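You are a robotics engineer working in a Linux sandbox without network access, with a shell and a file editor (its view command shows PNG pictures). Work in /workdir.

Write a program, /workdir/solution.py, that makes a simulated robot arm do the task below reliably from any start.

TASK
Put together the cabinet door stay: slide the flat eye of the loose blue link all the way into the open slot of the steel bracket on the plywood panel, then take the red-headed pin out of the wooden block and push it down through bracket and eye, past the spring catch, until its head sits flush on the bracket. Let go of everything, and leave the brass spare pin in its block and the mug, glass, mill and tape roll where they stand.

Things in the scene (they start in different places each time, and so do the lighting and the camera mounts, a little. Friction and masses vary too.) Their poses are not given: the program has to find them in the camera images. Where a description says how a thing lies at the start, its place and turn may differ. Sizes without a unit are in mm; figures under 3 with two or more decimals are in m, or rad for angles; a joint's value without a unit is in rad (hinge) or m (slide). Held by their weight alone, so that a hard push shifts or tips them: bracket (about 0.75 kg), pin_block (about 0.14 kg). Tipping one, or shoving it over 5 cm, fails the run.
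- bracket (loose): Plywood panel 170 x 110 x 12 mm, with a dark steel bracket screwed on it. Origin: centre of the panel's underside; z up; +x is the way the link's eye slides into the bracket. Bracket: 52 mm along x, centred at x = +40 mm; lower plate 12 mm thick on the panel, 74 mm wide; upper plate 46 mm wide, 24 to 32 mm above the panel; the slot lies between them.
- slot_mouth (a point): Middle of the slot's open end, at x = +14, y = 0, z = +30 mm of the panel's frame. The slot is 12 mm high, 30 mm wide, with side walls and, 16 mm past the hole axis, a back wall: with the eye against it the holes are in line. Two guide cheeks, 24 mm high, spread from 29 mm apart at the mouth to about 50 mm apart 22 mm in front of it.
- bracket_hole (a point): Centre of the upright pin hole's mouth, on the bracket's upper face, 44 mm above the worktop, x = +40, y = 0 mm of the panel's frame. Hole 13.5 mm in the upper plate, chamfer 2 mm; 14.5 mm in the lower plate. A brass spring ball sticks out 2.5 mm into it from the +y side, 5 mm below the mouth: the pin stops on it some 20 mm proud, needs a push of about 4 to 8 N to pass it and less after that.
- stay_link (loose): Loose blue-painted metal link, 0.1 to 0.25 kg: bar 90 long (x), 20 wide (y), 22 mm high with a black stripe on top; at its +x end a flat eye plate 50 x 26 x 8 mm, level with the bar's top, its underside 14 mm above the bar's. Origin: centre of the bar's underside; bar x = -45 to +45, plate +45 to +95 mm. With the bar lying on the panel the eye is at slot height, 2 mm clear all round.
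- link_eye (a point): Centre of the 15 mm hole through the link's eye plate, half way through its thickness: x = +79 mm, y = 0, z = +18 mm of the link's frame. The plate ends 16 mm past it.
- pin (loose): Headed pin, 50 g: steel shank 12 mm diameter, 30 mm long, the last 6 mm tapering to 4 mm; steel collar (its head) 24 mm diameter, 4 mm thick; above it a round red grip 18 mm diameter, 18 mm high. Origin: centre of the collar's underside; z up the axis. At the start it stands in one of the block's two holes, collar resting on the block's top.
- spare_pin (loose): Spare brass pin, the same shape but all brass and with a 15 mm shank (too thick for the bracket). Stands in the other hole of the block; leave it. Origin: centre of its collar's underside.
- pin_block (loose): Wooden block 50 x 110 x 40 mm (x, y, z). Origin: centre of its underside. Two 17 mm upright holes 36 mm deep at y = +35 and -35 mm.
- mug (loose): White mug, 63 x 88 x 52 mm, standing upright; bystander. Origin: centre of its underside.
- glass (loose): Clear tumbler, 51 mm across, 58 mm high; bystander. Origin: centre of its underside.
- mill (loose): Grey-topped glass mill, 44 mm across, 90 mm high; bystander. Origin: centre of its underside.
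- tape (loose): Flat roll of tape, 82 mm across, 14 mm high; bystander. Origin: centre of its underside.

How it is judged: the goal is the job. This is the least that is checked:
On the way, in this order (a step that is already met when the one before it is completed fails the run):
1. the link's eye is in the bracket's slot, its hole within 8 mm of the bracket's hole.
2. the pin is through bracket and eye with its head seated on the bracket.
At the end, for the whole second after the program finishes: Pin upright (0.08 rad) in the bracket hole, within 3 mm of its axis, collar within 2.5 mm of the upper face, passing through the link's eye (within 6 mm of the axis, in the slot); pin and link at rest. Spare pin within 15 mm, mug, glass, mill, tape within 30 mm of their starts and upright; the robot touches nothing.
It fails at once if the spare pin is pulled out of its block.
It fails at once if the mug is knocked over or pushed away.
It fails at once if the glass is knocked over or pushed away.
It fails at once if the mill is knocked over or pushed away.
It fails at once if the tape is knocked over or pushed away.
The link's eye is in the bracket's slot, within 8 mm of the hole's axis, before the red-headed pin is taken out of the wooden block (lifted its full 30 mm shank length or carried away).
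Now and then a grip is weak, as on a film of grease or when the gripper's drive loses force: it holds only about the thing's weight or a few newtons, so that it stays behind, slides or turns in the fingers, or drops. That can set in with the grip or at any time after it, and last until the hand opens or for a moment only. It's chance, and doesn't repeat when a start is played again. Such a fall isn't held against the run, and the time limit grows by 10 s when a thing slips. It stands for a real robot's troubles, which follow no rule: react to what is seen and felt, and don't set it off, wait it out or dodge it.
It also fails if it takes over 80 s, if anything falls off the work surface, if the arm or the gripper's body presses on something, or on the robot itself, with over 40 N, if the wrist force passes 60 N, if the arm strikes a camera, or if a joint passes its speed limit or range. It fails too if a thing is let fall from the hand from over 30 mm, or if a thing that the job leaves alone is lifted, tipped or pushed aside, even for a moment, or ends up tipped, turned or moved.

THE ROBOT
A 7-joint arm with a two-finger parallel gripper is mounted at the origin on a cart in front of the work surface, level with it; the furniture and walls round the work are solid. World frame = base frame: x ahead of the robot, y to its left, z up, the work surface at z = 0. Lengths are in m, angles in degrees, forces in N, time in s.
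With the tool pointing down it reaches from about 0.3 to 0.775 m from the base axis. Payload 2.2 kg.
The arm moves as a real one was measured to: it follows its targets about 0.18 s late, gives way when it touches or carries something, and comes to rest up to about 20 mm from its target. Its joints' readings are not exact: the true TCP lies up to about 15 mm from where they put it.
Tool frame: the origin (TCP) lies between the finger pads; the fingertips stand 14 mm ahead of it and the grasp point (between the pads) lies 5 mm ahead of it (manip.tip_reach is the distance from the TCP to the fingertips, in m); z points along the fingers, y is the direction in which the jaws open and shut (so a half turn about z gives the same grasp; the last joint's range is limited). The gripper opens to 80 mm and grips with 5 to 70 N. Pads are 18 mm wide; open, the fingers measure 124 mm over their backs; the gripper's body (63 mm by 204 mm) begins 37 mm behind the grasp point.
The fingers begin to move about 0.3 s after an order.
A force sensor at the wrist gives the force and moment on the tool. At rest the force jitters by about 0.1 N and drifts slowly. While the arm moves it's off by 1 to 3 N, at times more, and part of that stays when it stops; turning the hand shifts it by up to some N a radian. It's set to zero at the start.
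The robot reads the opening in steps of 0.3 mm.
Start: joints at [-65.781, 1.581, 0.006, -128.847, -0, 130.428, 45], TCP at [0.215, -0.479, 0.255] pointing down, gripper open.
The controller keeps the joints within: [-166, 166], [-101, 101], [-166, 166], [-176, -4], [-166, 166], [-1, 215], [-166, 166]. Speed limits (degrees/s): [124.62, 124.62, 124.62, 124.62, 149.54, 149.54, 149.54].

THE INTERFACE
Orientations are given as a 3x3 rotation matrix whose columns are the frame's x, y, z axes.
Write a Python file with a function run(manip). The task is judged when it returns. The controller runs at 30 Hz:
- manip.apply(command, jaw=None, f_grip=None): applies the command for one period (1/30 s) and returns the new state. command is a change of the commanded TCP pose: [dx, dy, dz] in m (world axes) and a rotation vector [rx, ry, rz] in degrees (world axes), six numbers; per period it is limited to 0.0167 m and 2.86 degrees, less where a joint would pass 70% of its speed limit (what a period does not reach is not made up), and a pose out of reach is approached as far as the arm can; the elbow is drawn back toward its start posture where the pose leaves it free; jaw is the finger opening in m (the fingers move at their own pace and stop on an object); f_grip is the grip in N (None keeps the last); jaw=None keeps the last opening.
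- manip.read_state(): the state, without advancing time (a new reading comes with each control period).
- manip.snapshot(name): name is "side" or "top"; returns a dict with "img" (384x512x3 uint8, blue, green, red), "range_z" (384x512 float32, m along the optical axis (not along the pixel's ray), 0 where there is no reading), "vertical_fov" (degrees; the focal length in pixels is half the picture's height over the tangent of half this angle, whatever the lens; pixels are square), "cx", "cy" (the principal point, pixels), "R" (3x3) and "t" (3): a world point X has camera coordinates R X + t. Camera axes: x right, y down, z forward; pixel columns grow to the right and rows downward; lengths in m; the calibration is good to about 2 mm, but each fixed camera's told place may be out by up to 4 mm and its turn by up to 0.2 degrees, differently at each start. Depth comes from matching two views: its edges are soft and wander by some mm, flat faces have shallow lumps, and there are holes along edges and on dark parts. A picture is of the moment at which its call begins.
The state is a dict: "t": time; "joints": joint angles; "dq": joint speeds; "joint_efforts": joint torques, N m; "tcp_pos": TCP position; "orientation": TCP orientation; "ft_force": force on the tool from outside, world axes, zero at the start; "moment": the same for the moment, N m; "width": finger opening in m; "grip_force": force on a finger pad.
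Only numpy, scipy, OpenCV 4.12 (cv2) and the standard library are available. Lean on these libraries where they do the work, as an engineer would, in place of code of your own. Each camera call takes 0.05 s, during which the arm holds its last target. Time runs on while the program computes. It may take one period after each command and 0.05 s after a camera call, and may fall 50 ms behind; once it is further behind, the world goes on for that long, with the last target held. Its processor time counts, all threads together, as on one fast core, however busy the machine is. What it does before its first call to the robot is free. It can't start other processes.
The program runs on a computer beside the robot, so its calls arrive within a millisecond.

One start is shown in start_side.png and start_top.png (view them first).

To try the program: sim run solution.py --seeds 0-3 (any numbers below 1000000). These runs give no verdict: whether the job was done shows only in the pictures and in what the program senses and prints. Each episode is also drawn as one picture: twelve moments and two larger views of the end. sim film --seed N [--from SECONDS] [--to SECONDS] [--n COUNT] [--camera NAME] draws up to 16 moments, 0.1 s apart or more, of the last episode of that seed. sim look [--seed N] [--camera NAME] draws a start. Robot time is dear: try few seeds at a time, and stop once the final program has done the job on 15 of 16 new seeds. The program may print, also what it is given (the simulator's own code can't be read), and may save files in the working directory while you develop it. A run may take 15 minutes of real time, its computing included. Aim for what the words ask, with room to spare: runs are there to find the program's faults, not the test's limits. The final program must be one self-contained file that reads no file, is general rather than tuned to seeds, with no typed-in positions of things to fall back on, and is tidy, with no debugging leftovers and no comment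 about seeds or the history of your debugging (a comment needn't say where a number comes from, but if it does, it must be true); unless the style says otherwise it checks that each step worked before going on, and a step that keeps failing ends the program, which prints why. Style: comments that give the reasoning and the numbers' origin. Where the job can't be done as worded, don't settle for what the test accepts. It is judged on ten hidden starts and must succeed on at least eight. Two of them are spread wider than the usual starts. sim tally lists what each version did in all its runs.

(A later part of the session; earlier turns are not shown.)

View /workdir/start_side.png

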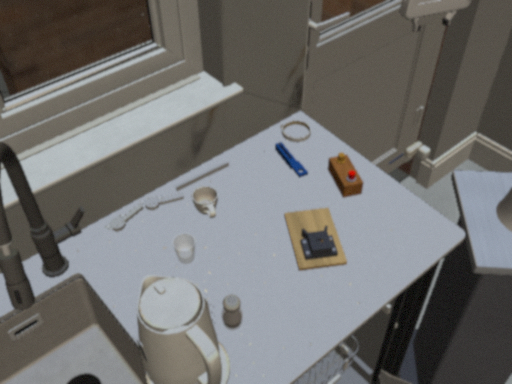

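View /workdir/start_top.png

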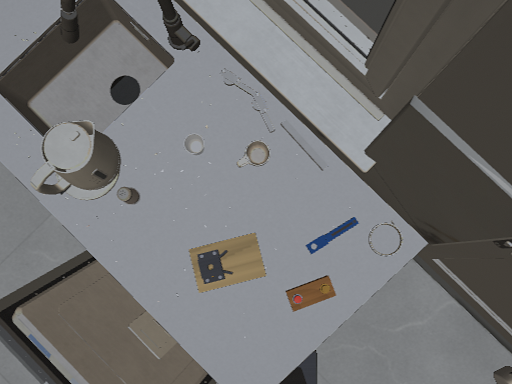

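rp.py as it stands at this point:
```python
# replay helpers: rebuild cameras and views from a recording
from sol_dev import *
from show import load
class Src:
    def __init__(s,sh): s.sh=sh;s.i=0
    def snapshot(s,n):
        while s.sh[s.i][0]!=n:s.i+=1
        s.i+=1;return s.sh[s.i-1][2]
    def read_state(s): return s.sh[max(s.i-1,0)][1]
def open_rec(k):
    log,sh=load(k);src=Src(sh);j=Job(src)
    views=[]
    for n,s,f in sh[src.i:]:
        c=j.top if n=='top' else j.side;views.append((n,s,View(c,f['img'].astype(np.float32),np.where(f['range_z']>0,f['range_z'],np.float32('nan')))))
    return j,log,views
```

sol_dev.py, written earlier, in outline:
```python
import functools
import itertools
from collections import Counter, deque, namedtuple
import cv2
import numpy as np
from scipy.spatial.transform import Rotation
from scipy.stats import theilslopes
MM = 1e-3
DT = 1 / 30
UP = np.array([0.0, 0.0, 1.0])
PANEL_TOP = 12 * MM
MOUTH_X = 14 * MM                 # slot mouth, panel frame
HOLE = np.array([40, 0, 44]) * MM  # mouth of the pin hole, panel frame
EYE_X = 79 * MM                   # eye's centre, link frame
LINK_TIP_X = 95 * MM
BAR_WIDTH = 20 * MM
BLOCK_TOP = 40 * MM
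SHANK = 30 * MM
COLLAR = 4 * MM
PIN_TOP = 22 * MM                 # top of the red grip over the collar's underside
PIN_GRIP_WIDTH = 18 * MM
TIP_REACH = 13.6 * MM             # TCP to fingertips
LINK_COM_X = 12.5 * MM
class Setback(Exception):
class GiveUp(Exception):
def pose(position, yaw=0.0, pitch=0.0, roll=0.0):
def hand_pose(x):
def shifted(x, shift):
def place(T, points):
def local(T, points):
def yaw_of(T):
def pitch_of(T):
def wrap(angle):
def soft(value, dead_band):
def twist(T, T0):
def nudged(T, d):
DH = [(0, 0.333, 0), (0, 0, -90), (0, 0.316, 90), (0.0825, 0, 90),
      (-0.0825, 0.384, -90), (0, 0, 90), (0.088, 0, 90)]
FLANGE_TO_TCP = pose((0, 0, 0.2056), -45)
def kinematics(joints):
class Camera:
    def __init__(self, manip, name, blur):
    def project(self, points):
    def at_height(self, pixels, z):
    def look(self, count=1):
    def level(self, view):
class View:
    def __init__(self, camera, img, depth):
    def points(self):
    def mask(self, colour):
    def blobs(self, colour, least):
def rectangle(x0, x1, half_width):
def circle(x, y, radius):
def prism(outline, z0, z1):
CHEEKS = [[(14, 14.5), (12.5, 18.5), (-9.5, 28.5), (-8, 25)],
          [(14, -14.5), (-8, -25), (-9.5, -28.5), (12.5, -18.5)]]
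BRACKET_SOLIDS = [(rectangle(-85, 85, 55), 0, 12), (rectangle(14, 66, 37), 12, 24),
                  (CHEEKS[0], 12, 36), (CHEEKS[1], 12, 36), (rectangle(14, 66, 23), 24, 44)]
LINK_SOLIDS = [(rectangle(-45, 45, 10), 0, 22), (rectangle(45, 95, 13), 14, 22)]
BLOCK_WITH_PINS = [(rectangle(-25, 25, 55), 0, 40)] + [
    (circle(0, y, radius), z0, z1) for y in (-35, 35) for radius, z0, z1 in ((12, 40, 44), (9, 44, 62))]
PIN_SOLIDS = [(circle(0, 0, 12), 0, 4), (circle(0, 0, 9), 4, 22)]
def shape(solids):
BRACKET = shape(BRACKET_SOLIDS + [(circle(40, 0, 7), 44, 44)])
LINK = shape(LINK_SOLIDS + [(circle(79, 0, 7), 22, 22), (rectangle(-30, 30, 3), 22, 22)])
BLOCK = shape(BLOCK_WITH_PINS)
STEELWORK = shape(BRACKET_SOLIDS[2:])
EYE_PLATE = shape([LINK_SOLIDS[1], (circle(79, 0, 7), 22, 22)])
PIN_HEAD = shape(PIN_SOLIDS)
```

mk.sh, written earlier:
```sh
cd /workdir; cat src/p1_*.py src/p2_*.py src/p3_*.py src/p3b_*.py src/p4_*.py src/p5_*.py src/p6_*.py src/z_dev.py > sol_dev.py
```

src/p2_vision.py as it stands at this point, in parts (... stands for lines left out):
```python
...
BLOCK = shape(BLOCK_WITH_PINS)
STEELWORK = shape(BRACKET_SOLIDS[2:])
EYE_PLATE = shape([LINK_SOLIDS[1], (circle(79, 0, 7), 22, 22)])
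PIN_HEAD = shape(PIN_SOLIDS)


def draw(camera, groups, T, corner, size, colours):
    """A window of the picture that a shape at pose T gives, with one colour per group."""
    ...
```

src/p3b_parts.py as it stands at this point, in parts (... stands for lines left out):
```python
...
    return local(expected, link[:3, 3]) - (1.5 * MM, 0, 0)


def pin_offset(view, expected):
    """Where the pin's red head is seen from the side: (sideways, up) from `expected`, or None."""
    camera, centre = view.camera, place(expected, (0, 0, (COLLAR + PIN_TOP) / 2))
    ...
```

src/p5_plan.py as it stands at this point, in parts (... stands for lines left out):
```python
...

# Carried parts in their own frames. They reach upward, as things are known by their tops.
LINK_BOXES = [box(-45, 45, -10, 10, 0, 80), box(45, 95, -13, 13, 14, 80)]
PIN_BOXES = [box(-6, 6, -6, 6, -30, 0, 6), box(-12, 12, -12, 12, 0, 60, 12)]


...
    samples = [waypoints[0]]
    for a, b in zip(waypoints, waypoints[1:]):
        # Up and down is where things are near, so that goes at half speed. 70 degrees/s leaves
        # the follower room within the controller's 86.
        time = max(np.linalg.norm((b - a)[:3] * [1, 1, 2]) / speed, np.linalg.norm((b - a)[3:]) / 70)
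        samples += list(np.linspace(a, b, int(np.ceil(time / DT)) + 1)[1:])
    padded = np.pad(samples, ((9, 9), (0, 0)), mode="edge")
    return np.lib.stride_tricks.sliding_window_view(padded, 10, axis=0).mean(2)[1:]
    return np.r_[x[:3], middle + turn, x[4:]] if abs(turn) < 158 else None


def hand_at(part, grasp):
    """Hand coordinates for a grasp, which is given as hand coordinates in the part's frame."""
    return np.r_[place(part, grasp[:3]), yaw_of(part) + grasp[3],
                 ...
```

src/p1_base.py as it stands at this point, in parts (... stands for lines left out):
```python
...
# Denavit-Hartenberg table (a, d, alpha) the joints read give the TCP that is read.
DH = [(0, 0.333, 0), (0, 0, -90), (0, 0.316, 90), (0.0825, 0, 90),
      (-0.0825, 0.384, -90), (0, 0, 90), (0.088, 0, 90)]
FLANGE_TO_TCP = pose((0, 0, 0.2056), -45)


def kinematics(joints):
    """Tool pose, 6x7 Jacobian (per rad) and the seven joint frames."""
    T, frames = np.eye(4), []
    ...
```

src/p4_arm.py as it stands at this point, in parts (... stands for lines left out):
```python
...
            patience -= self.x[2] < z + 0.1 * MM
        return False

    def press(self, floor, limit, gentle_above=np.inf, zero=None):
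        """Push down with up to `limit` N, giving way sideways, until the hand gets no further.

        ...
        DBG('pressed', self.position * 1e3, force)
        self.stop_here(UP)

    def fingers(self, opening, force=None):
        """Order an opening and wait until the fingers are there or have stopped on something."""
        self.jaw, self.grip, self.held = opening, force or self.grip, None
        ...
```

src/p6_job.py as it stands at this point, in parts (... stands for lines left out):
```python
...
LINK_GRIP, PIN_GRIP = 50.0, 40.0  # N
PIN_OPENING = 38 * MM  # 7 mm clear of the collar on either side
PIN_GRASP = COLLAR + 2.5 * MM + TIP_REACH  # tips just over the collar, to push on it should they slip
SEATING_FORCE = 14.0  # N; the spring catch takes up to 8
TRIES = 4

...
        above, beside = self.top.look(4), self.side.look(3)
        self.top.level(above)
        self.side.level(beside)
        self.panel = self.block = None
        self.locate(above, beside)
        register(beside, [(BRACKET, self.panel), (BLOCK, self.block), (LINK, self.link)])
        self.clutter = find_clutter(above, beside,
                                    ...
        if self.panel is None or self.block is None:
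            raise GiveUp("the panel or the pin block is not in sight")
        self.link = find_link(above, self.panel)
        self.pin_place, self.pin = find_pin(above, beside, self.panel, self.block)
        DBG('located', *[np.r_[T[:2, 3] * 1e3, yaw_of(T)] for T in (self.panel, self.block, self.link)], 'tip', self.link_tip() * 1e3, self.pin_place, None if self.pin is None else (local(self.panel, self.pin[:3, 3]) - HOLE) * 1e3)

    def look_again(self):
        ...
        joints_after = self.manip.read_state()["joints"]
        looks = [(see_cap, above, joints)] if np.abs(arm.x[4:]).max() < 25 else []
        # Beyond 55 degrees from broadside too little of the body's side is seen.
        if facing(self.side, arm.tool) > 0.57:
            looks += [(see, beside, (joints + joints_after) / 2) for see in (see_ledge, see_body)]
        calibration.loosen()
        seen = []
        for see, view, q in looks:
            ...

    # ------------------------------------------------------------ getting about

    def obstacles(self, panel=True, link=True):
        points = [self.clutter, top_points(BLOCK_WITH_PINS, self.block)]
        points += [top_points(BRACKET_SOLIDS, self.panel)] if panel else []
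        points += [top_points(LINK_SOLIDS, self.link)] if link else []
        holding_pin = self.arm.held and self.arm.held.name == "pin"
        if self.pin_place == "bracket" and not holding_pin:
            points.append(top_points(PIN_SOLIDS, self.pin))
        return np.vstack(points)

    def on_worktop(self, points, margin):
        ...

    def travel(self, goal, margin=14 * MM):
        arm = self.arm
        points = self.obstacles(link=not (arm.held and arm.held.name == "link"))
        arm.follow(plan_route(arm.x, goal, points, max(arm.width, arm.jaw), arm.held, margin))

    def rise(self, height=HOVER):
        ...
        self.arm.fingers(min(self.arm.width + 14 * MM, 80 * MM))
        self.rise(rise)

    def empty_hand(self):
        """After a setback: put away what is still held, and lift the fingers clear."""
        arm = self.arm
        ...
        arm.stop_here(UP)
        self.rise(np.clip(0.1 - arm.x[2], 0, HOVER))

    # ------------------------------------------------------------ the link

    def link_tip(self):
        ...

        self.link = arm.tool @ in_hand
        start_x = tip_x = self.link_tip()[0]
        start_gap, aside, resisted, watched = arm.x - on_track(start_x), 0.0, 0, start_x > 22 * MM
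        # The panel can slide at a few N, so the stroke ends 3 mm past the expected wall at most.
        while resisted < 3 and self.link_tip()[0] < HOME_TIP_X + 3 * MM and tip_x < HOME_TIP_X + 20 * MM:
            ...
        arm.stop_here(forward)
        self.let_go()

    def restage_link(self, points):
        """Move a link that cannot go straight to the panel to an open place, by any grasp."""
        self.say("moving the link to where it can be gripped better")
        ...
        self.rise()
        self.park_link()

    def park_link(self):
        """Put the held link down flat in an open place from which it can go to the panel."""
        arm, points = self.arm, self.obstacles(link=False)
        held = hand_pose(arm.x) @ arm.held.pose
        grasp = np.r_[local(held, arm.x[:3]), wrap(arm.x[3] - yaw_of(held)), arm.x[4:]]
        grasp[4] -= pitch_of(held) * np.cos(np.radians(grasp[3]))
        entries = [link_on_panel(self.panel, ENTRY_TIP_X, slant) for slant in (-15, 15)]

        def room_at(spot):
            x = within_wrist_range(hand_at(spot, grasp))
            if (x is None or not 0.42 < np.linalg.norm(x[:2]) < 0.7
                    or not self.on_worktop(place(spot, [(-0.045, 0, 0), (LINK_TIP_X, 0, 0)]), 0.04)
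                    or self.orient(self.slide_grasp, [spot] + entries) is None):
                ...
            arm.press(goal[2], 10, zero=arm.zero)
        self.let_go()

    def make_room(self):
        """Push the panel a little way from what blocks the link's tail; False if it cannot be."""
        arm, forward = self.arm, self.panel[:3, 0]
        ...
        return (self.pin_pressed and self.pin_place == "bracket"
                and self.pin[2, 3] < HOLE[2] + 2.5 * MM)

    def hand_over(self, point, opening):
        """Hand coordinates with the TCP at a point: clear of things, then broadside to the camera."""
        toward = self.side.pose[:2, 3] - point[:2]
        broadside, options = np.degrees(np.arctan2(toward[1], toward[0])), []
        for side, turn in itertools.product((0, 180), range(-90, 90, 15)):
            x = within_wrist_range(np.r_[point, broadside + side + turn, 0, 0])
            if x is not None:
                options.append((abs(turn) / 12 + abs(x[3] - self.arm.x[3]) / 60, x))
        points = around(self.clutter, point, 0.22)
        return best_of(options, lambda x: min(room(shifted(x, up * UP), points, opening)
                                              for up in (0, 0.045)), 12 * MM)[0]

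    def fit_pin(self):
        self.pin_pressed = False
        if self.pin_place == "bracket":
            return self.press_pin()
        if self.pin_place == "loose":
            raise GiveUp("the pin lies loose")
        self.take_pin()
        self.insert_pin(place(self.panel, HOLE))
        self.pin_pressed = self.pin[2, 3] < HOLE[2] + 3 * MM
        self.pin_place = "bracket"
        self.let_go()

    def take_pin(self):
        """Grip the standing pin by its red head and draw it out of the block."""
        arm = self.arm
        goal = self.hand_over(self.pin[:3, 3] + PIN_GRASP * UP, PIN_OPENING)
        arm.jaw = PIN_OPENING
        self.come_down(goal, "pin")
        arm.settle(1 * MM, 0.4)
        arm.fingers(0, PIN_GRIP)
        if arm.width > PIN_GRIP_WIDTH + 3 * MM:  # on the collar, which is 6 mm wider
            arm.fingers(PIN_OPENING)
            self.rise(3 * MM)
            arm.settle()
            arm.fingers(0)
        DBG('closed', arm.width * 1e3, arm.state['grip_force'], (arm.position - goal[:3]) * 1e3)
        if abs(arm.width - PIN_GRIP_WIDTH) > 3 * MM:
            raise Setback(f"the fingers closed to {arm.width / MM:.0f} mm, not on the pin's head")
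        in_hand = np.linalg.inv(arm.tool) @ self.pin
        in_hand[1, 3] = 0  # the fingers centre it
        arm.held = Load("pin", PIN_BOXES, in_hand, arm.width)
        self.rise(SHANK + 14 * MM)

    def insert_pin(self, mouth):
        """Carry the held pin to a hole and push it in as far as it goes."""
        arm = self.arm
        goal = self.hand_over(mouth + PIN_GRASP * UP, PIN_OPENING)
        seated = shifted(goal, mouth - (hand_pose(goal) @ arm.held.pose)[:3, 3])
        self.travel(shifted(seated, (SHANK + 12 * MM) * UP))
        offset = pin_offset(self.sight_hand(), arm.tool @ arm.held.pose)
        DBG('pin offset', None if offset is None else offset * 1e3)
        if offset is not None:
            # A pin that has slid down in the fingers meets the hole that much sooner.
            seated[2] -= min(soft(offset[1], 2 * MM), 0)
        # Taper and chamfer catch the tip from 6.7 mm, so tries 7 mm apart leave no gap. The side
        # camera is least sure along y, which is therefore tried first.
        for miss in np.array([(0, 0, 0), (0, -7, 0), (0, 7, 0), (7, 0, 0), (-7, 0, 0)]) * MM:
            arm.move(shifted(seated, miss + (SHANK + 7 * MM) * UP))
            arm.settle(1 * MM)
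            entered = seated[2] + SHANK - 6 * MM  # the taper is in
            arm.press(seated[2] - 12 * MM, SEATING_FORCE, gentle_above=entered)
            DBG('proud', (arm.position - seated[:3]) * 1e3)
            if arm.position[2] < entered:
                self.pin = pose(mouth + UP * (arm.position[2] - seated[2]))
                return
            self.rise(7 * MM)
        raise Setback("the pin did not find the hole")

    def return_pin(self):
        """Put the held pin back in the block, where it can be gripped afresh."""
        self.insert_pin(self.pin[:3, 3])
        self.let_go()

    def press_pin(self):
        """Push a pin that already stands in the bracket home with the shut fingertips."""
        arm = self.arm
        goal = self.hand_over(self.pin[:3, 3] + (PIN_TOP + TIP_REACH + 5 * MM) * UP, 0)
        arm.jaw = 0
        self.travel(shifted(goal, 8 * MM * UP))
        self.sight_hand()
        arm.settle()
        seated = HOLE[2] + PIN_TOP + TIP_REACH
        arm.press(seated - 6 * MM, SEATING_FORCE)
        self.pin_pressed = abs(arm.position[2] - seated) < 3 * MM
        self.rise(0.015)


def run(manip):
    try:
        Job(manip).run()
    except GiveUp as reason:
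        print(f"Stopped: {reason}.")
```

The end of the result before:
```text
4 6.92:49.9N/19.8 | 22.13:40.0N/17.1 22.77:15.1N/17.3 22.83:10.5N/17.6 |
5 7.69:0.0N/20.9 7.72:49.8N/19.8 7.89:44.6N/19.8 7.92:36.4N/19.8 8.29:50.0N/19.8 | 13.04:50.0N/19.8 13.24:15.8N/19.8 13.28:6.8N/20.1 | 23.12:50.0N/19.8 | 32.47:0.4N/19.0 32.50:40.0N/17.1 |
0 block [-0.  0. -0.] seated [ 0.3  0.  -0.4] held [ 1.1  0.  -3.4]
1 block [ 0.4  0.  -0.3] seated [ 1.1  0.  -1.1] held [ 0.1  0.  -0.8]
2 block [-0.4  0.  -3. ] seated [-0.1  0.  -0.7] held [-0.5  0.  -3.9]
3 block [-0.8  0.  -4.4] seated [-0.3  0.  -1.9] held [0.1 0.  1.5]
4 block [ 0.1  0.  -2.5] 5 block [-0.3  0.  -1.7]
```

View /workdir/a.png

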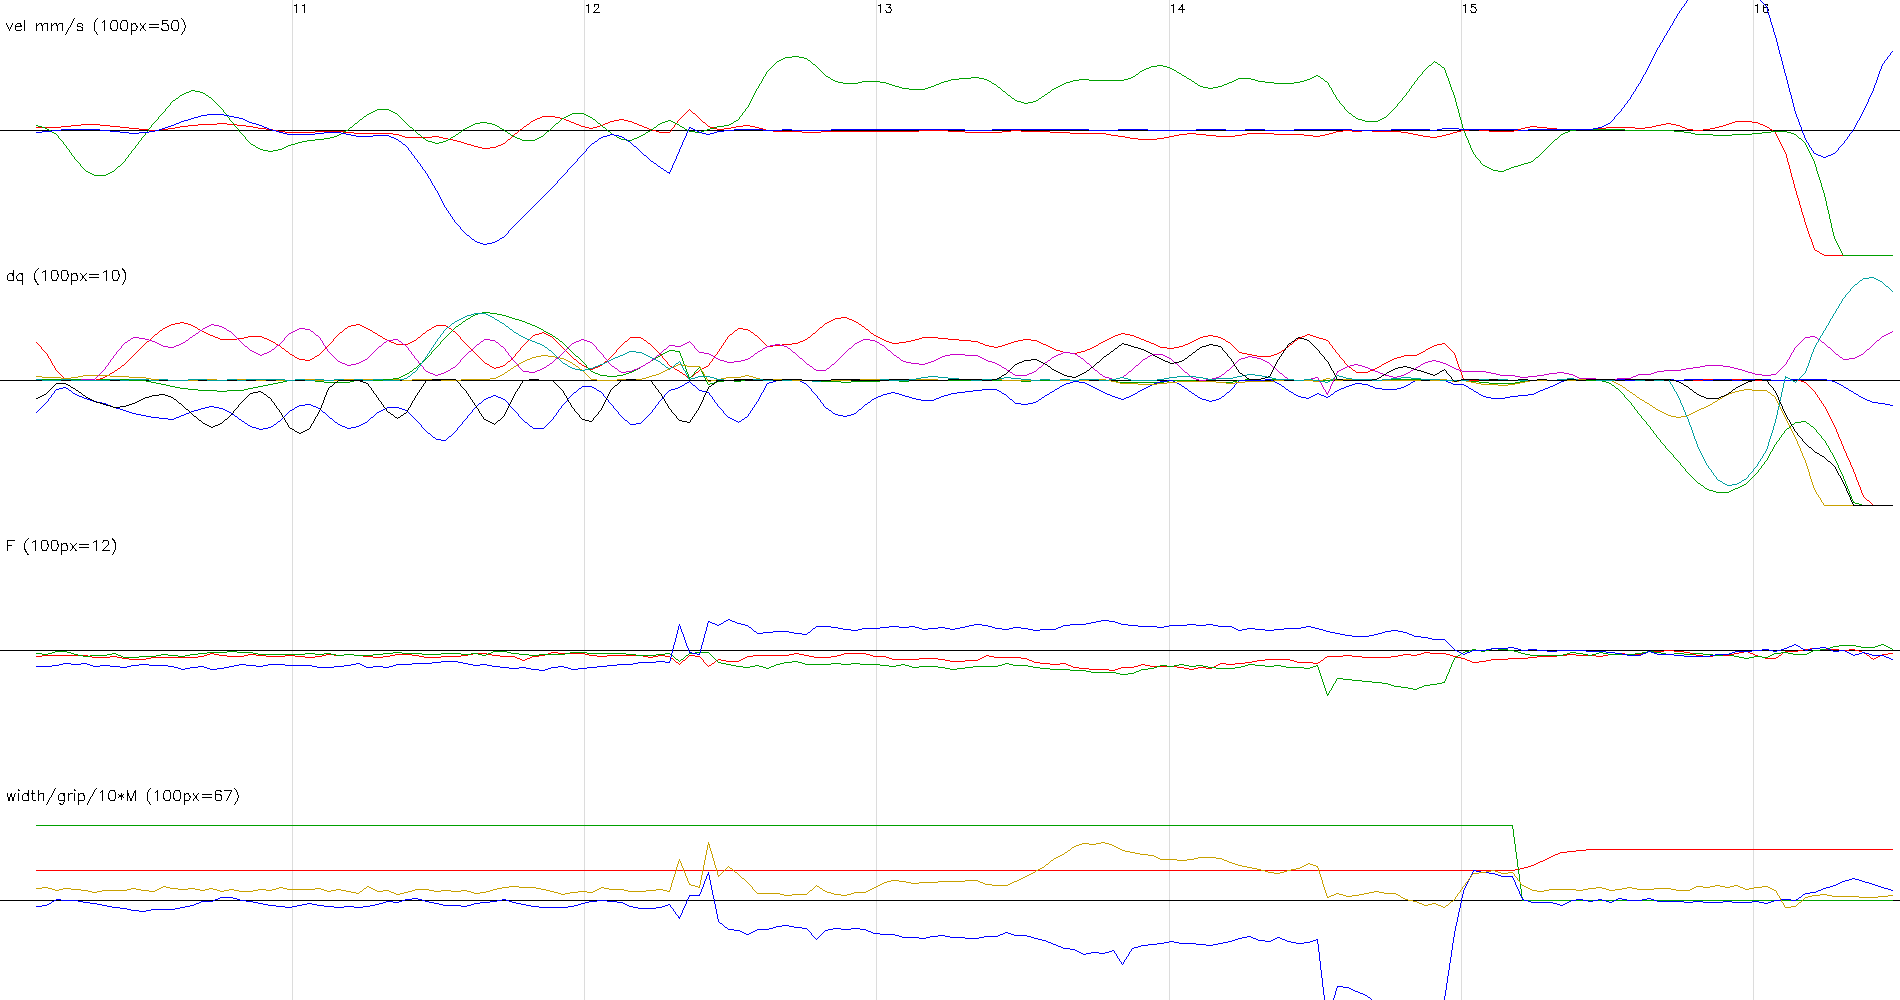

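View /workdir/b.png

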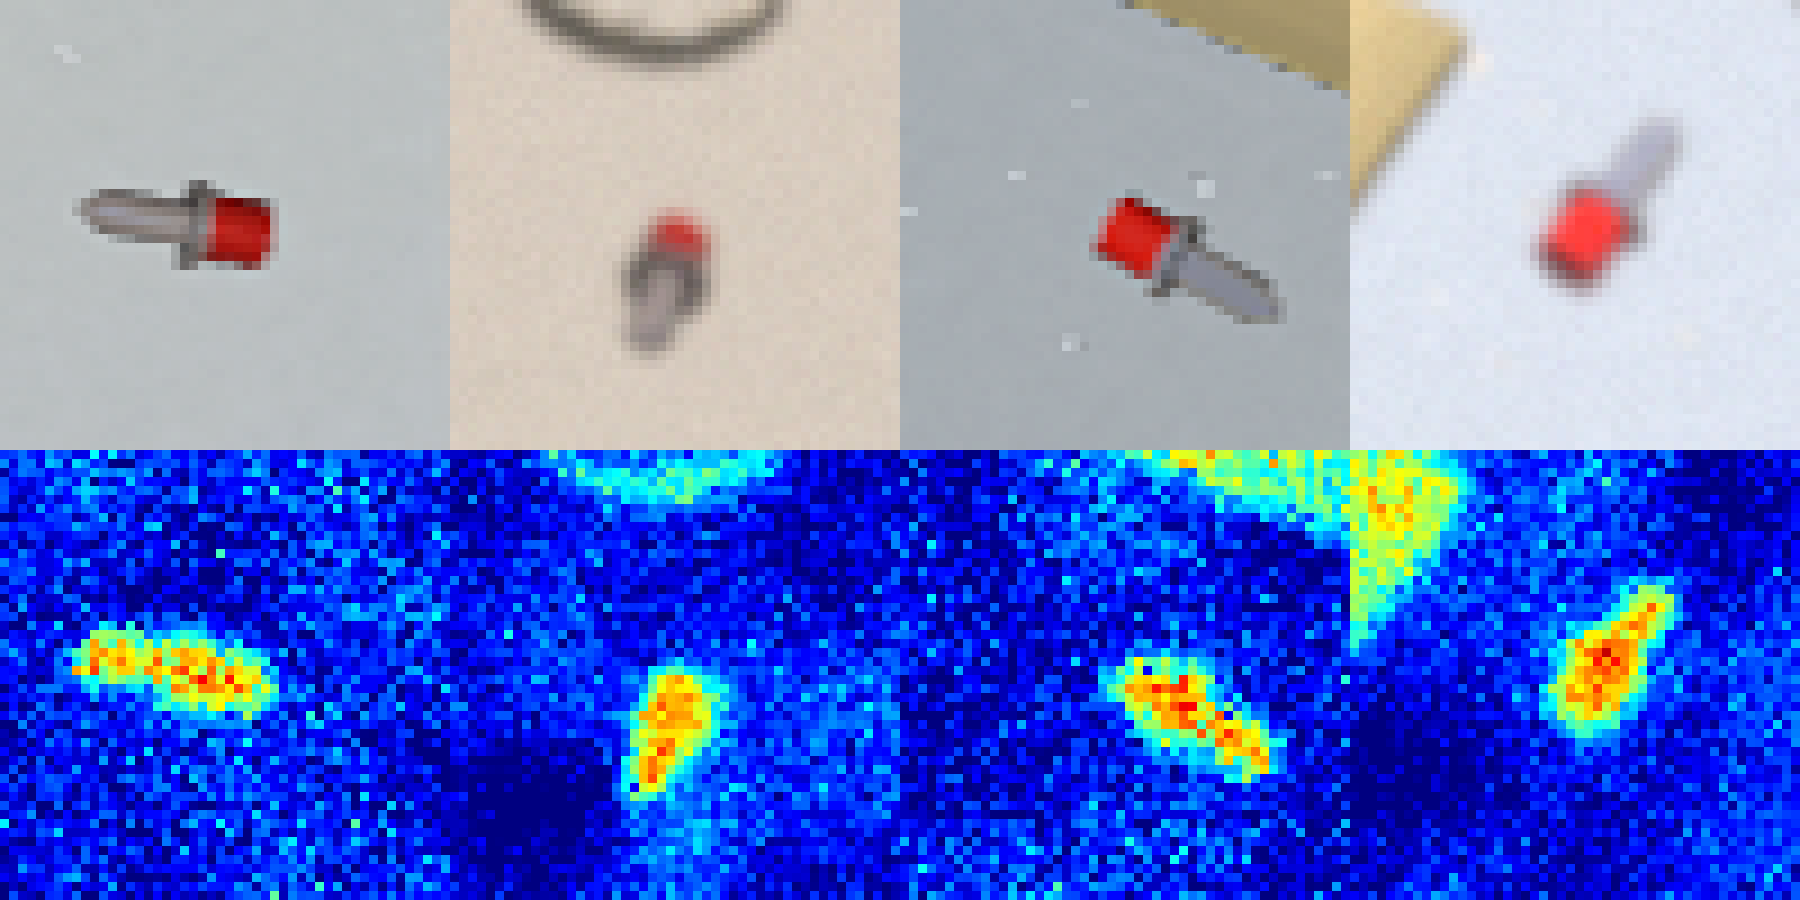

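```bash
cd /workdir; cat > t15.py <<'E'
from rp import *
import sol_dev as S,sys
S.DBG=lambda *a:None
PIN=shape([(circle(0,0,4.5),-30,-24),(circle(0,0,6),-24,0)]+PIN_SOLIDS[::-1])
for k,yaw in((4,-95),(5,62)):
    j,log,V=open_rec(k)
    tv=[v for n,s,v in V if n=='top'][-1];sv=[v for n,s,v in V if n=='side'][-1]
    c=j.top.at_height(np.argwhere(tv.mask('red')).mean(0)[::-1],.012)
    for p in(76,83,90,95,99.5,105):
        T=pose(c,yaw,p)@pose((0,0,-.013));T[2,3]=.0122
        T,e=fit_shape(tv,PIN,T,(3,2,2,2,2));T2,e2=fit_shape(sv,PIN,T,(3,3,3),free=(0,2))
        print(k,p,np.r_[T[:2,3]*1e3,np.degrees(np.arctan2(T[1,2],T[0,2]))],round(e,2),round(e2,2),(T2-T)[:3,3]*1e3)
    P=tv.points();l=local(T,P);print([round(np.nanmean(P[(abs(l[...,2]-s*MM)<.003)&(abs(l[...,1])<.003)][:,2])*1e3,1) for s in(-24,-18,-12,-6,2,8,13,18)])
E
python3 t15.py
```

```text
4 76 [453.6 -16.5 -98.6] 8.82 8.18 [-0.3  0.  -3.3]
4 83 [453.6 -16.7 -99. ] 9.15 8.62 [-0.3  0.  -3.7]
4 90 [453.7 -16.  -99.3] 9.91 8.9 [-0.3  0.  -3.1]
4 95 [453.8 -15.7 -99.6] 9.62 8.63 [-0.2  0.  -2.7]
4 99.5 [453.8 -15.4 -99.9] 9.83 10.0 [-0.2  0.  -2.2]
4 105 [ 453.8  -15.3 -100.3] 10.35 13.03 [-0.1  0.  -1.4]
[np.float32(14.5), np.float32(17.5), np.float32(16.8), np.float32(16.7), np.float32(18.7), np.float32(18.1), np.float32(17.8), np.float32(15.4)]
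5 76 [477.6 142.8  59.5] 7.59 11.06 [-0.8  0.  -2.9]
5 83 [477.7 142.8  60.1] 7.34 9.09 [-0.8  0.  -2.2]
5 90 [477.3 142.2  60.3] 8.82 6.89 [-0.7  0.  -1.4]
5 95 [477.1 141.9  61.2] 8.98 5.76 [-0.4  0.  -0.9]
5 99.5 [477.  141.7  61.6] 8.78 5.36 [-0.4  0.  -0.4]
5 105 [476.9 141.5  61.9] 9.1 5.47 [-0.2  0.   0.2]
[np.float32(9.4), np.float32(18.5), np.float32(18.6), np.float32(16.9), np.float32(19.6), np.float32(17.5), np.float32(17.6), np.float32(11.9)]
```

```bash
cd /workdir; cp -r src src_bak1; python3 - <<'E'
def sub(path, old, new, count=1):
    s=open(path).read()
    assert old in s, (path, old[:60])
    open(path,'w').write(s.replace(old,new) if count==0 else s.replace(old,new,count))
def between(path, a, b, new):
    s=open(path).read(); i=s.index(a); j=s.index(b,i) if b else len(s)
    open(path,'w').write(s[:i]+new+s[j:])

sub('src/p2_vision.py',"PIN_HEAD = shape(PIN_SOLIDS)\n","PIN_HEAD = shape(PIN_SOLIDS)\nLYING_PIN = shape([(circle(0, 0, 4.5), -30, -24), (circle(0, 0, 6), -24, 0)] + PIN_SOLIDS[::-1])\n")

between('src/p3b_parts.py',"def pin_offset(",None,'''def pin_in_hole(above, beside, red, hole):
    """The pose of the pin if it stands in the hole, its red top at pixel `red` above; else None."""
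    pixels = np.argwhere(beside.mask("red"))[:, ::-1]
    heights = np.arange(-4, 32) * MM
    # Most of the red that the side camera gets is from the lit top of the head.
    candidates = beside.camera.project(hole + (heights[:, None] + PIN_TOP - 4 * MM) * UP)
    pixels = pixels[np.linalg.norm(pixels - candidates.mean(0), axis=1) < 16]
    if len(pixels) < 12:
        return None
    z = hole[2] + heights[np.linalg.norm(candidates - pixels.mean(0), axis=1).argmin()]
    origin = above.camera.at_height(red, z + PIN_TOP) - PIN_TOP * UP
    if np.linalg.norm((origin - hole)[:2]) > 7 * MM:
        return None
    # The side camera looks along y, so x and z are what it can tell.
    origin[2] = fit_shape(beside, PIN_HEAD, pose(np.r_[hole[:2], z]), (3, 2, 2, 2, 2), (0, 2))[0][2, 3]
    return pose(origin)


def lying_pin(view, before, red, height):
    """Pose of a pin on its side, its red grip at pixel `red` and reading `height` in depth.

    The steel shank is nearly the worktop's colour, so it is looked for as a change from the
    picture `before` the pin was moved. The pose's z axis points to the head.
    """
    camera, support = view.camera, height - 17 * MM  # a lying grip reads 17 mm high
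    for level in (0, PANEL_TOP, BLOCK_TOP):
        support = level if abs(support - level) < 5 * MM else support
    grip = camera.at_height(red, support + 12 * MM)
    z, change = view.points()[..., 2], np.abs(view.img - before.img).mean(2)
    change = np.minimum(change, 25) + np.clip(np.nan_to_num(z - before.points()[..., 2]) / MM, 0, 20)

    def mean_along(image, heading, start, end):
        along, across = np.meshgrid(np.arange(start, end, 2), (-2.5, 0, 2.5))
        points = place(pose(grip, heading), np.dstack([along, across, 0 * along]) * MM)
        cols, rows = camera.project(points).round().astype(int).T
        return np.nanmean(image[rows.clip(0, len(z) - 1), cols.clip(0, z.shape[1] - 1)])

    heading = max(range(0, 360, 5), key=lambda a: mean_along(change, a, -38, -14))
    # It rests on its collar and on either the grip's rim (9.5 degrees down at the head) or the
    # shank's end (14 degrees up). Then the shank reads as high as the grip, or 12 mm lower.
    head_down = mean_along(z, heading, -34, -22) > mean_along(z, heading, -4, 5) - 6 * MM
    T = pose(grip, heading, 99.5 if head_down else 76) @ pose((0, 0, -13 * MM))
    T[2, 3] = support + 12 * MM
    return fit_shape(view, LYING_PIN, T)[0]


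def find_pin(above, beside, before, panel, block):
    """Where the red pin is ("block", "bracket" or "lying"), and its pose."""
    blobs = above.blobs("red", 12)
    if not blobs:
        raise GiveUp("the red pin is not in sight")
    red, height = blobs[0][0].mean(0), blobs[0][1]
    # It has 2.5 mm of play in the block.
    origin = above.camera.at_height(red, BLOCK_TOP + PIN_TOP) - PIN_TOP * UP
    holes = place(block, [(0, y * MM, BLOCK_TOP) for y in (-35, 35)])
    if np.linalg.norm(holes - origin, axis=1).min() < 6 * MM:
        return "block", fit_shape(above, PIN_HEAD, pose(origin), free=(0, 1))[0]
    if before is None:
        raise GiveUp("the red pin does not stand in its block")
    standing = pin_in_hole(above, beside, red, place(panel, HOLE))
    return ("lying", lying_pin(above, before, red, height)) if standing is None else ("bracket", standing)


''')

# ---- planning additions
sub('src/p5_plan.py',"PIN_BOXES = [","LYING_PIN_BOXES = [box(-30, 22, -12, 12, 0, 60)]\nPIN_BOXES = [")
sub('src/p5_plan.py',"np.linalg.norm((b - a)[3:]) / 70)","np.linalg.norm((b - a)[3:] * [1, 1.6, 1.6]) / 70)")
sub('src/p5_plan.py',"        time = max(np.linalg.norm((b - a)[:3] * [1, 1, 2]) / speed, ","        time = max(np.linalg.norm((b - a)[:3] * [1, 1, 2]) / speed,\n                   ")
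sub('src/p5_plan.py',"# the follower room within the controller's 86.","# the follower room within the controller's 86; leaning swings the whole forearm, and is slower.")
sub('src/p5_plan.py',"def hand_at(",'''def leaning_room(x, points, opening):
    """Clearance of hand and forearm in a steeply leaning pose; -inf if the arm cannot take it."""
    bearing = np.degrees(np.arctan2(x[1], x[0]))
    q = np.array([bearing, 20, 0, -130, 0, 150, 45 + bearing - x[3]])
    moving = [0, 1, 3, 4, 5, 6]  # the controller draws the elbow, joint 3, back to 0
    for share in np.minimum(np.arange(16) / 10, 1):
        T, J, frames = kinematics(q)
        error = twist(hand_pose(x * [1, 1, 1, 1, share, share]), T)
        J = J[:, moving]
        q[moving] += np.degrees(np.linalg.solve(J.T @ J + 1e-3 * np.eye(6), J.T @ error))
    if np.abs(error).max() > 3e-3 or np.any(q < JOINT_LOW + 12) or np.any(q > JOINT_HIGH - 12) or q[3] > -45:
        return -np.inf
    # The wrist joint and the forearm's end beside it are balls of about 60 mm radius.
    balls = place(frames[5], [(0, 0, 0), (0, 0, -0.08)])
    free = min(np.linalg.norm(points - ball, axis=1).min() for ball in balls)
    return min(min(free, balls[:, 2].min()) - 0.06, room(x, points, opening))


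def hand_at(''')
sub('src/p1_base.py',"FLANGE_TO_TCP = pose((0, 0, 0.2056), -45)\n","FLANGE_TO_TCP = pose((0, 0, 0.2056), -45)\nJOINT_LOW = np.array([-166, -101, -166, -176, -166, -1, -166])\nJOINT_HIGH = np.array([166, 101, 166, -4, 166, 215, 166])\n")

# ---- arm
between('src/p4_arm.py',"    def press(","    def fingers(",'''    def press(self, floor, limit, zero=None):
        """Push down with up to `limit` N, giving way sideways, until the hand gets no further.

        False if it reaches the height `floor` instead. Forces count from `zero`, or from now.
        """
        self.zero, stalled = self.force if zero is None else zero, deque(maxlen=10)
        for _ in range(round(7 / DT)):
            force = self.force - self.zero
            spare = limit - force[2]
            stalled.append(self.position if spare < 2 else np.full(3, np.nan))
            if self.position[2] < floor:
                return False
            if len(stalled) == stalled.maxlen and np.ptp(stalled, axis=0).max() < 0.4 * MM:
                break
            velocity = np.r_[1.5 * MM * soft(force[:2], 1.0), -0.022 * np.clip(spare / 2, -0.5, 1)]
            self.step(shifted(self.x, velocity * DT), -UP)
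        DBG('pressed', self.position * 1e3, force)
        return True

''')

J='src/p6_job.py'
sub(J,"        self.panel = self.block = None\n","        self.panel = self.block = self.before = None\n")
sub(J,"        self.pin_place, self.pin = find_pin(above, beside, self.panel, self.block)\n",'''        self.pin_place, self.pin = find_pin(above, beside, self.before, self.panel, self.block)
        if self.pin_place == "block":
            self.before, self.socket = above, self.pin[:3, 3]
''')
sub(J,'''        holding_pin = self.arm.held and self.arm.held.name == "pin"
        if self.pin_place == "bracket" and not holding_pin:
            points.append(top_points(PIN_SOLIDS, self.pin))
''','''        if pin and self.pin_place != "block":
            points.append(top_points(PIN_SOLIDS, self.pin))
''')
sub(J,"def obstacles(self, panel=True, link=True):","def obstacles(self, panel=True, link=True, pin=True):")
sub(J,'''        points = self.obstacles(link=not (arm.held and arm.held.name == "link"))
''','''        carried = arm.held and arm.held.name
        points = self.obstacles(link=carried != "link", pin=carried != "pin")
''')
sub(J,'''        if facing(self.side, arm.tool) > 0.57:
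            looks += [(see, beside, (joints + joints_after) / 2) for see in (see_ledge, see_body)]
''','''        if facing(self.side, arm.tool) > 0.57 and np.abs(arm.x[4:]).max() < 35:
            looks += [(see, beside, (joints + joints_after) / 2) for see in (see_ledge, see_body)]
''')
between(J,"    def empty_hand(","    # ------------------------------------------------------------ the link",'''    def put_down(self, ends, next_room):
        """Put the held part down flat in the nearest open place; returns its pose there.

        `ends` are its ends in its own frame, and `next_room` gives the clearance that its next
        grasp would have at a pose.
        """
        arm, name = self.arm, self.arm.held.name
        points = self.obstacles(link=name != "link", pin=name != "pin")
        held = hand_pose(arm.x) @ arm.held.pose
        grasp = np.r_[local(held, arm.x[:3]), wrap(arm.x[3] - yaw_of(held)), arm.x[4:]]
        grasp[4] -= pitch_of(held) * np.cos(np.radians(grasp[3]))

        def room_at(spot):
            x = within_wrist_range(hand_at(spot, grasp))
            if (x is None or not 0.42 < np.linalg.norm(x[:2]) < 0.7
                    or not self.on_worktop(place(spot, ends), 0.04)):
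                return -np.inf
            near = around(points, x, 0.33)
            free = room(x, near, 40 * MM, arm.held)
            return min(free, next_room(spot, near) + 5 * MM) if free > 0 else free

        steps = np.arange(-6, 7) * 0.035
        spots = [(np.hypot(dx, dy) / 0.03 + abs(turn) / 30,
                  pose((held[0, 3] + dx, held[1, 3] + dy, 0), yaw_of(held) + turn))
                 for dx in steps for dy in steps for turn in (0, -30, 30, -60, 60, -100, 100)]
        spot, free = best_of(spots, room_at, 18 * MM)
        DBG('park', np.r_[spot[:2, 3] * 1e3, yaw_of(spot)], free * 1e3)
        if free < LEAST_ROOM:
            raise GiveUp(f"there is no open place for the {name}")
        goal = within_wrist_range(hand_at(spot, grasp))
        self.travel(shifted(goal, (HOVER + 10 * MM) * UP))
        arm.settle(4 * MM)
        arm.lower(goal[2] - 6 * MM, slow_from=goal[2] + 10 * MM)
        if arm.position[2] > goal[2] + 4 * MM:
            # It hangs askew: with the lightest grip the worktop turns it flat again.
            arm.grip = 5.0
            arm.press(goal[2], 10, arm.zero)
            arm.stop_here(UP)
        self.let_go()
        return spot

    def empty_hand(self):
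        """After a setback: put away what is still held, and lift the fingers clear."""
        arm = self.arm
        try:
            if arm.held:
                put_away = (self.park_link if arm.held.name == "link" else
                            self.return_pin if arm.held.boxes is PIN_BOXES else self.park_pin)
                return put_away()
        except Setback as setback:
            self.say(setback)
            if arm.held:
                raise GiveUp(f"the {arm.held.name} cannot be put down safely") from None
        if arm.state["grip_force"] > 0 and arm.width > 3 * MM:
            arm.fingers(min(arm.width + 14 * MM, 80 * MM))
        arm.stop_here(UP)
        self.rise(np.clip(0.1 - arm.x[2], 0, HOVER))

''')
between(J,"    def park_link(","    def make_room(",'''    def park_link(self):
        """Put the held link down where it can be taken to the panel from."""
        entries = [link_on_panel(self.panel, ENTRY_TIP_X, slant) for slant in (-15, 15)]

        def next_room(spot, points):
            reachable = self.orient(self.slide_grasp, [spot] + entries) is not None
            return pick_room(spot, self.slide_grasp, points) if reachable else -np.inf

        self.link = self.put_down([(-45 * MM, 0, 0), (LINK_TIP_X, 0, 0)], next_room)

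''')
between(J,"        start_gap, aside, resisted","    def restage_link(",'''        start_gap, aside, watched = arm.x - on_track(start_x), 0.0, start_x > 22 * MM
        drags = []
        # The panel itself slides at about 3 N, so the stroke ends 4 mm past the wall at most.
        while self.link_tip()[0] < HOME_TIP_X + 4 * MM and tip_x < HOME_TIP_X + 20 * MM:
            force, near_home = arm.force - arm.zero, self.link_tip()[0] > HOME_TIP_X - 6 * MM
            drags.append(-force @ forward)
            # The back wall shows as a lasting step on top of the sliding friction.
            if len(drags) > 5 and min(drags[-3:]) > min(np.median(drags) + (1.5 if near_home else 3), 5):
                break
            tip_x += (0.015 if tip_x > HOME_TIP_X - 4 * MM else 0.025) * DT
            aside += 1.5 * MM * DT * soft(force @ left, 1.0)
            fading = start_gap * np.clip(1 - (tip_x - start_x) / (8 * MM), 0, 1)
            # A little weight keeps the bar on the panel, and so the eye at the slot's height.
            arm.step(shifted(on_track(tip_x) + fading, aside * left), forward, weight=1.5)
            self.link = arm.tool @ in_hand
            if len(drags) % 8 == 0: DBG(' slide', self.link_tip() * 1e3, force @ self.panel[:3, :3])
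            # An eye that has caught on the mouth may shove the panel along almost unfelt.
            if not watched and self.link_tip()[0] > MOUTH_X + 11 * MM:
                watched, view = True, self.side.look()
                panel = fit_shape(view, BRACKET, self.panel, (6, 5, 4, 3), (0, 1), view.mask("blue"))[0]
                DBG('panel moved', local(self.panel, panel[:3, 3]) * 1e3)
                if local(self.panel, panel[:3, 3])[0] > 4 * MM:
                    break
        DBG('slid', self.link_tip() * 1e3, force @ self.panel[:3, :3])
        # Some lead is kept, or the hand would spring back with the link before the fingers open.
        arm.stop_here(forward)
        arm.x = shifted(arm.x, 2 * MM * forward)
        self.let_go()

''')
between(J,"    def hand_over(","def run(manip)",'''    def hand_over(self, point, opening):
        """Upright hand coordinates at a point: clear of things, then broadside to the camera."""
        toward = self.side.pose[:2, 3] - point[:2]
        broadside, options = np.degrees(np.arctan2(toward[1], toward[0])), []
        for side, turn in itertools.product((0, 180), range(-90, 90, 15)):
            x = within_wrist_range(np.r_[point, broadside + side + turn, 0, 0])
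            if x is not None:
                options.append((abs(turn) / 12 + abs(x[3] - self.arm.x[3]) / 60, x))
        points = around(self.clutter, point, 0.22)
        return best_of(options, lambda x: min(room(shifted(x, up * UP), points, opening)
                                              for up in (0, 0.045)), 12 * MM)[0]

    def hand_for_hole(self, mouth):
        """Hand coordinates at which the held pin stands seated in a hole."""
        arm, in_hand = self.arm, self.arm.held.pose

        def seated(x):
            return shifted(x, mouth - (hand_pose(x) @ in_hand)[:3, 3])

        # The pin's axis in the tool frame tells how far the hand must lean to set it upright.
        lean = np.degrees(np.arctan2(-in_hand[0, 2], -in_hand[2, 2]))
        if abs(lean) < 10:
            return seated(self.hand_over(mouth + PIN_GRASP * UP, PIN_OPENING))
        points = around(self.obstacles(panel=False, pin=False), mouth, 0.4)
        options = [within_wrist_range(seated(np.r_[mouth, yaw, lean, 0])) for yaw in range(0, 360, 15)]
        goal, free = best_of([(abs(x[3] - arm.x[3]) / 20, x) for x in options if x is not None],
                             lambda x: leaning_room(x, points, PIN_OPENING), 15 * MM)
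        DBG('lean', goal, free * 1e3)
        if free < LEAST_ROOM:
            raise GiveUp("the hand cannot lean far enough at the hole to set the fallen pin upright")
        return goal

    def fit_pin(self):
        self.pin_pressed = False
        if self.pin_place == "bracket":
            return self.press_pin()
        if self.pin_place == "block":
            self.take_pin()
        elif not self.take_lying_pin():
            return
        self.pin_pressed = self.insert_pin(place(self.panel, HOLE))
        self.pin_place = "bracket"
        self.let_go()

    def close_on_pin(self, goal, headward):
        """Come down to `goal` and grip the red head, which lies `headward` of the collar."""
        arm = self.arm
        arm.jaw = PIN_OPENING
        self.come_down(goal, "pin")
        arm.settle(1 * MM, 0.4)
        arm.fingers(0, PIN_GRIP)
        if arm.width > PIN_GRIP_WIDTH + 3 * MM:  # on the collar, which is 6 mm wider
            arm.fingers(PIN_OPENING)
            arm.move(shifted(arm.x, 3 * MM * headward))
            arm.settle()
            arm.fingers(0)
        DBG('closed', arm.width * 1e3, arm.state['grip_force'], (arm.position - goal[:3]) * 1e3)
        if abs(arm.width - PIN_GRIP_WIDTH) > 3 * MM:
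            raise Setback(f"the fingers closed to {arm.width / MM:.0f} mm, not on the pin's head")

    def hold_pin(self, boxes, T):
        """Note that the pin, whose frame lay at T, is now centred between the fingers."""
        in_hand = np.linalg.inv(self.arm.tool) @ T
        in_hand[1, 3] = 0
        self.arm.held = Load("pin", boxes, in_hand, self.arm.width)

    def take_pin(self):
        """Grip the standing pin by its red head and draw it out of the block."""
        self.close_on_pin(self.hand_over(self.pin[:3, 3] + PIN_GRASP * UP, PIN_OPENING), UP)
        self.hold_pin(PIN_BOXES, self.pin)
        self.rise(SHANK + 14 * MM)

    def leaning_pick(self, bed, points):
        """Best hand coordinates for LEANING_GRASP of a pin lying on `bed`, and their clearance."""
        xs = [within_wrist_range(hand_at(bed, g)) for g in (LEANING_GRASP, half_turn(LEANING_GRASP))]
        return best_of([(abs(x[3] - 45) / 30, x) for x in xs if x is not None],
                       lambda x: leaning_room(x, points, PIN_OPENING))

    def take_lying_pin(self):
        """Pick up a fallen pin so that it can be set upright; False if it had to be moved first."""
        head = self.pin[:3, 2] * [1, 1, 0] / np.linalg.norm(self.pin[:2, 2])
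        bed = pose(self.pin[:3, 3] - 12 * MM * UP, np.degrees(np.arctan2(head[1], head[0])))
        points = around(self.obstacles(pin=False), bed[:3, 3], 0.4)
        points = points[points[:, 2] > bed[2, 3] + 2 * MM]
        goal, free = self.leaning_pick(bed, points)
        DBG('lying', np.r_[bed[:3, 3] * 1e3, yaw_of(bed)], self.pin[2, 2] * 57, goal, free * 1e3)
        if free > 7 * MM:
            self.say("picking up the fallen pin with the hand leaning")
            self.close_on_pin(goal, head)
            self.hold_pin(PIN_BOXES, self.pin)
            self.rise(0.06)
            return True
        self.say("moving the fallen pin to where the hand can lean over it")
        grasp, free = best_of([(abs(pitch) / 10, np.r_[FLAT_GRASP[:4], pitch, 0] + [0, 0, lift, 0, 0, 0])
                               for pitch, lift in ((0, 0), (-20, 2 * MM), (20, 2 * MM))],
                              lambda g: room(hand_at(bed, g), points, PIN_OPENING))
        if free < 0:
            raise GiveUp("the pin has fallen where the fingers cannot get at it")
        self.close_on_pin(within_wrist_range(hand_at(bed, self.orient(grasp, [bed]))), head)
        self.hold_pin(LYING_PIN_BOXES, bed)
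        self.rise()
        self.park_pin()
        return False

    def park_pin(self):
        """Lay the pin, held on its side, where the hand can lean over it."""
        bed = self.put_down([(-SHANK, 0, 0), (PIN_TOP, 0, 0)],
                            lambda spot, points: self.leaning_pick(spot, points)[1])
        self.pin = bed @ pose(12 * MM * UP, 0, 90)

    def insert_pin(self, mouth):
        """Carry the held pin to a hole and push it in; True if it was felt to go no further."""
        arm, seated = self.arm, self.hand_for_hole(mouth)
        self.travel(shifted(seated, (SHANK + 12 * MM) * UP))
        self.sight_hand()
        if seated[4]:
            arm.grip = PIN_GRIP / 2  # its tilt is less sure, so the hole must be able to turn it
        # Taper and chamfer catch the tip from 6.7 mm, so tries 7 mm apart leave no gap. The
        # likeliest error is across the jaws, where the fingers do not centre the pin.
        turn = pose((0, 0, 0), seated[3])
        for miss in place(turn, np.array([(0, 0, 0), (-7, 0, 0), (7, 0, 0), (0, 7, 0), (0, -7, 0)]) * MM):
            arm.move(shifted(seated, miss + (SHANK + 7 * MM) * UP))
            arm.settle(1 * MM)
            # Gently while the taper finds the hole, then hard enough to pass the catch.
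            arm.press(seated[2] + SHANK - 8 * MM, 5.0)
            stopped = arm.press(seated[2] - 12 * MM, SEATING_FORCE, arm.zero)
            arm.stop_here(UP)
            DBG('proud', (arm.position - seated[:3]) * 1e3)
            # On the top face it stands 30 mm proud, less the 4 mm it can slide up in the fingers.
            if arm.position[2] < seated[2] + 23 * MM:
                self.pin = pose(mouth + UP * max(arm.position[2] - seated[2], 0))
                return stopped
            self.rise(7 * MM)
        raise Setback("the pin did not find the hole")

    def return_pin(self):
        """Put the held pin back in the block, where it can be gripped afresh."""
        self.insert_pin(self.socket)
        self.let_go()

    def press_pin(self):
        """Push a pin that already stands in the bracket home with the shut fingertips."""
        arm = self.arm
        self.say("pressing the pin down with the fingertips")
        goal = self.hand_over(self.pin[:3, 3] + (PIN_TOP + TIP_REACH + 12 * MM) * UP, 0)
        arm.jaw = 0
        self.travel(goal)
        self.sight_hand()
        arm.settle()
        self.pin_pressed = arm.press(HOLE[2] + PIN_TOP + TIP_REACH - 6 * MM, SEATING_FORCE)
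        arm.stop_here(UP)
        self.rise(0.015)


''')
sub(J,"SEATING_FORCE =",'''# Grasps of a pin on its side, in a frame on the worktop under its collar, x toward its head.
# Both keep the fingertips 2.5 mm over the worktop and the pads just off the collar. Leaning by 50
# degrees over the head, the hand stands the pin up by leaning as far the other way.
FLAT_GRASP = np.array([15.5 * MM, 0, 2.5 * MM + TIP_REACH, 0, 0, 0])
LEANING_GRASP = np.array([23.8 * MM, 0, 18.2 * MM, 0, 50, 0])
SEATING_FORCE =''')
E
sh mk.sh; cat > t16.py <<'E'
from rp import *
import sol_dev as S
for k in range(6):
    D=S.DBG;S.DBG=lambda *a:None
    j,log,V=open_rec(k)
    tv=[v for n,s,v in V if n=='top'][-1];sv=[v for n,s,v in V if n=='side'][-1];S.DBG=D
    j.locate(tv,sv)
    if j.pin_place=='lying':
        head=j.pin[:3,2]*[1,1,0];bed=pose(j.pin[:3,3]-.012*UP,np.degrees(np.arctan2(head[1],head[0])));P=j.obstacles(pin=False)
        print(yaw_of(bed),j.pin[2,2]*57,j.leaning_pick(bed,P))
        print([round(max(j.leaning_pick(pose(bed[:3,3],a),j.clutter)[1]*1e3,-99)) for a in range(0,360,30)])
        for g in (LEANING_GRASP,half_turn(LEANING_GRASP)):
            x=hand_at(bed,g);j.arm.x=x;j.arm.tool=hand_pose(x);j.hold_pin(PIN_BOXES,j.pin);h=j.hand_for_hole(place(j.panel,HOLE));print((hand_pose(h)@j.arm.held.pose)[:3,2:].T*100)
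E
python3 t16.py | grep -v 'link '
```

```text
 located [554.3 262.9  78.7] [ 451.2 -137.2  140.9] [546.5 224.3  78.9] tip [55.6  0.4 12. ] bracket [-0.3 -0.8 -0.6]
 located [657.1 208.3 116.2] [ 536.5 -220.6 -171.3] [673.9 171.7 115.2] tip [54.8 -0.6 12. ] bracket [-0.5 -0.4 -1. ]
 located [453.  208.   66.6] [452.  -99.  173.6] [438.  171.3  66.9] tip [55.3 -0.4 12. ] bracket [ 0.4 -1.2 -0.5]
 located [529.4 189.2  62.7] [ 440.9 -103.7  177.4] [512.5 152.9  63. ] tip [54.9 -1.  12. ] bracket [ 0.1 -0.7 -0.4]
 located [566.7 107.7  94.8] [ 563.5 -146.   177.9] [570.9  66.4  94.2] tip [53.5 -1.8 12. ] lying [-153.4  122.9  -32. ]
-100.0015496088792 -9.407713534058631 (array([  0.4,  -0. ,   0. ,  80. , -50. ,  -0. ]), np.float64(-0.003595591430715167))
[19, 19, 19, 19, 19, 19, -99, 4, 8, 18, 13, 3]
 lean [  0.6   0.1   0.1  30.  -49.5   0. ] 16.1
[[ -0.   -0.  100. ]
 [ 56.3  14.8   4.4]]
 lean [ 0.6  0.2  0.1 75.  49.5  0. ] 16.7
[[  0.   -0.  100. ]
 [ 56.3  14.8   4.4]]
 located [600.6 140.7  65.9] [ 426.7    7.8 -148.7] [585.4 105.1  66.1] tip [56.3 -0.4 12. ] lying [-89.4 113.2 -32. ]
61.35879011583318 -9.40771353405863 (array([ 0.5,  0.2,  0. , 61.4, 50. ,  0. ]), np.float64(-0.015838053689553565))
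[19, 19, 19, 19, 19, 19, -99, -99, 19, 19, 19, 19]
 lean [  0.6   0.2   0.1  60.  -49.5   0. ] 16.8
[[ -0.   -0.  100. ]
 [ 61.7  17.7   4.4]]
 lean [  0.6   0.2   0.1 180.   49.5   0. ] 16.1
[[ -0.   -0.  100. ]
 [ 61.7  17.7   4.4]]
```

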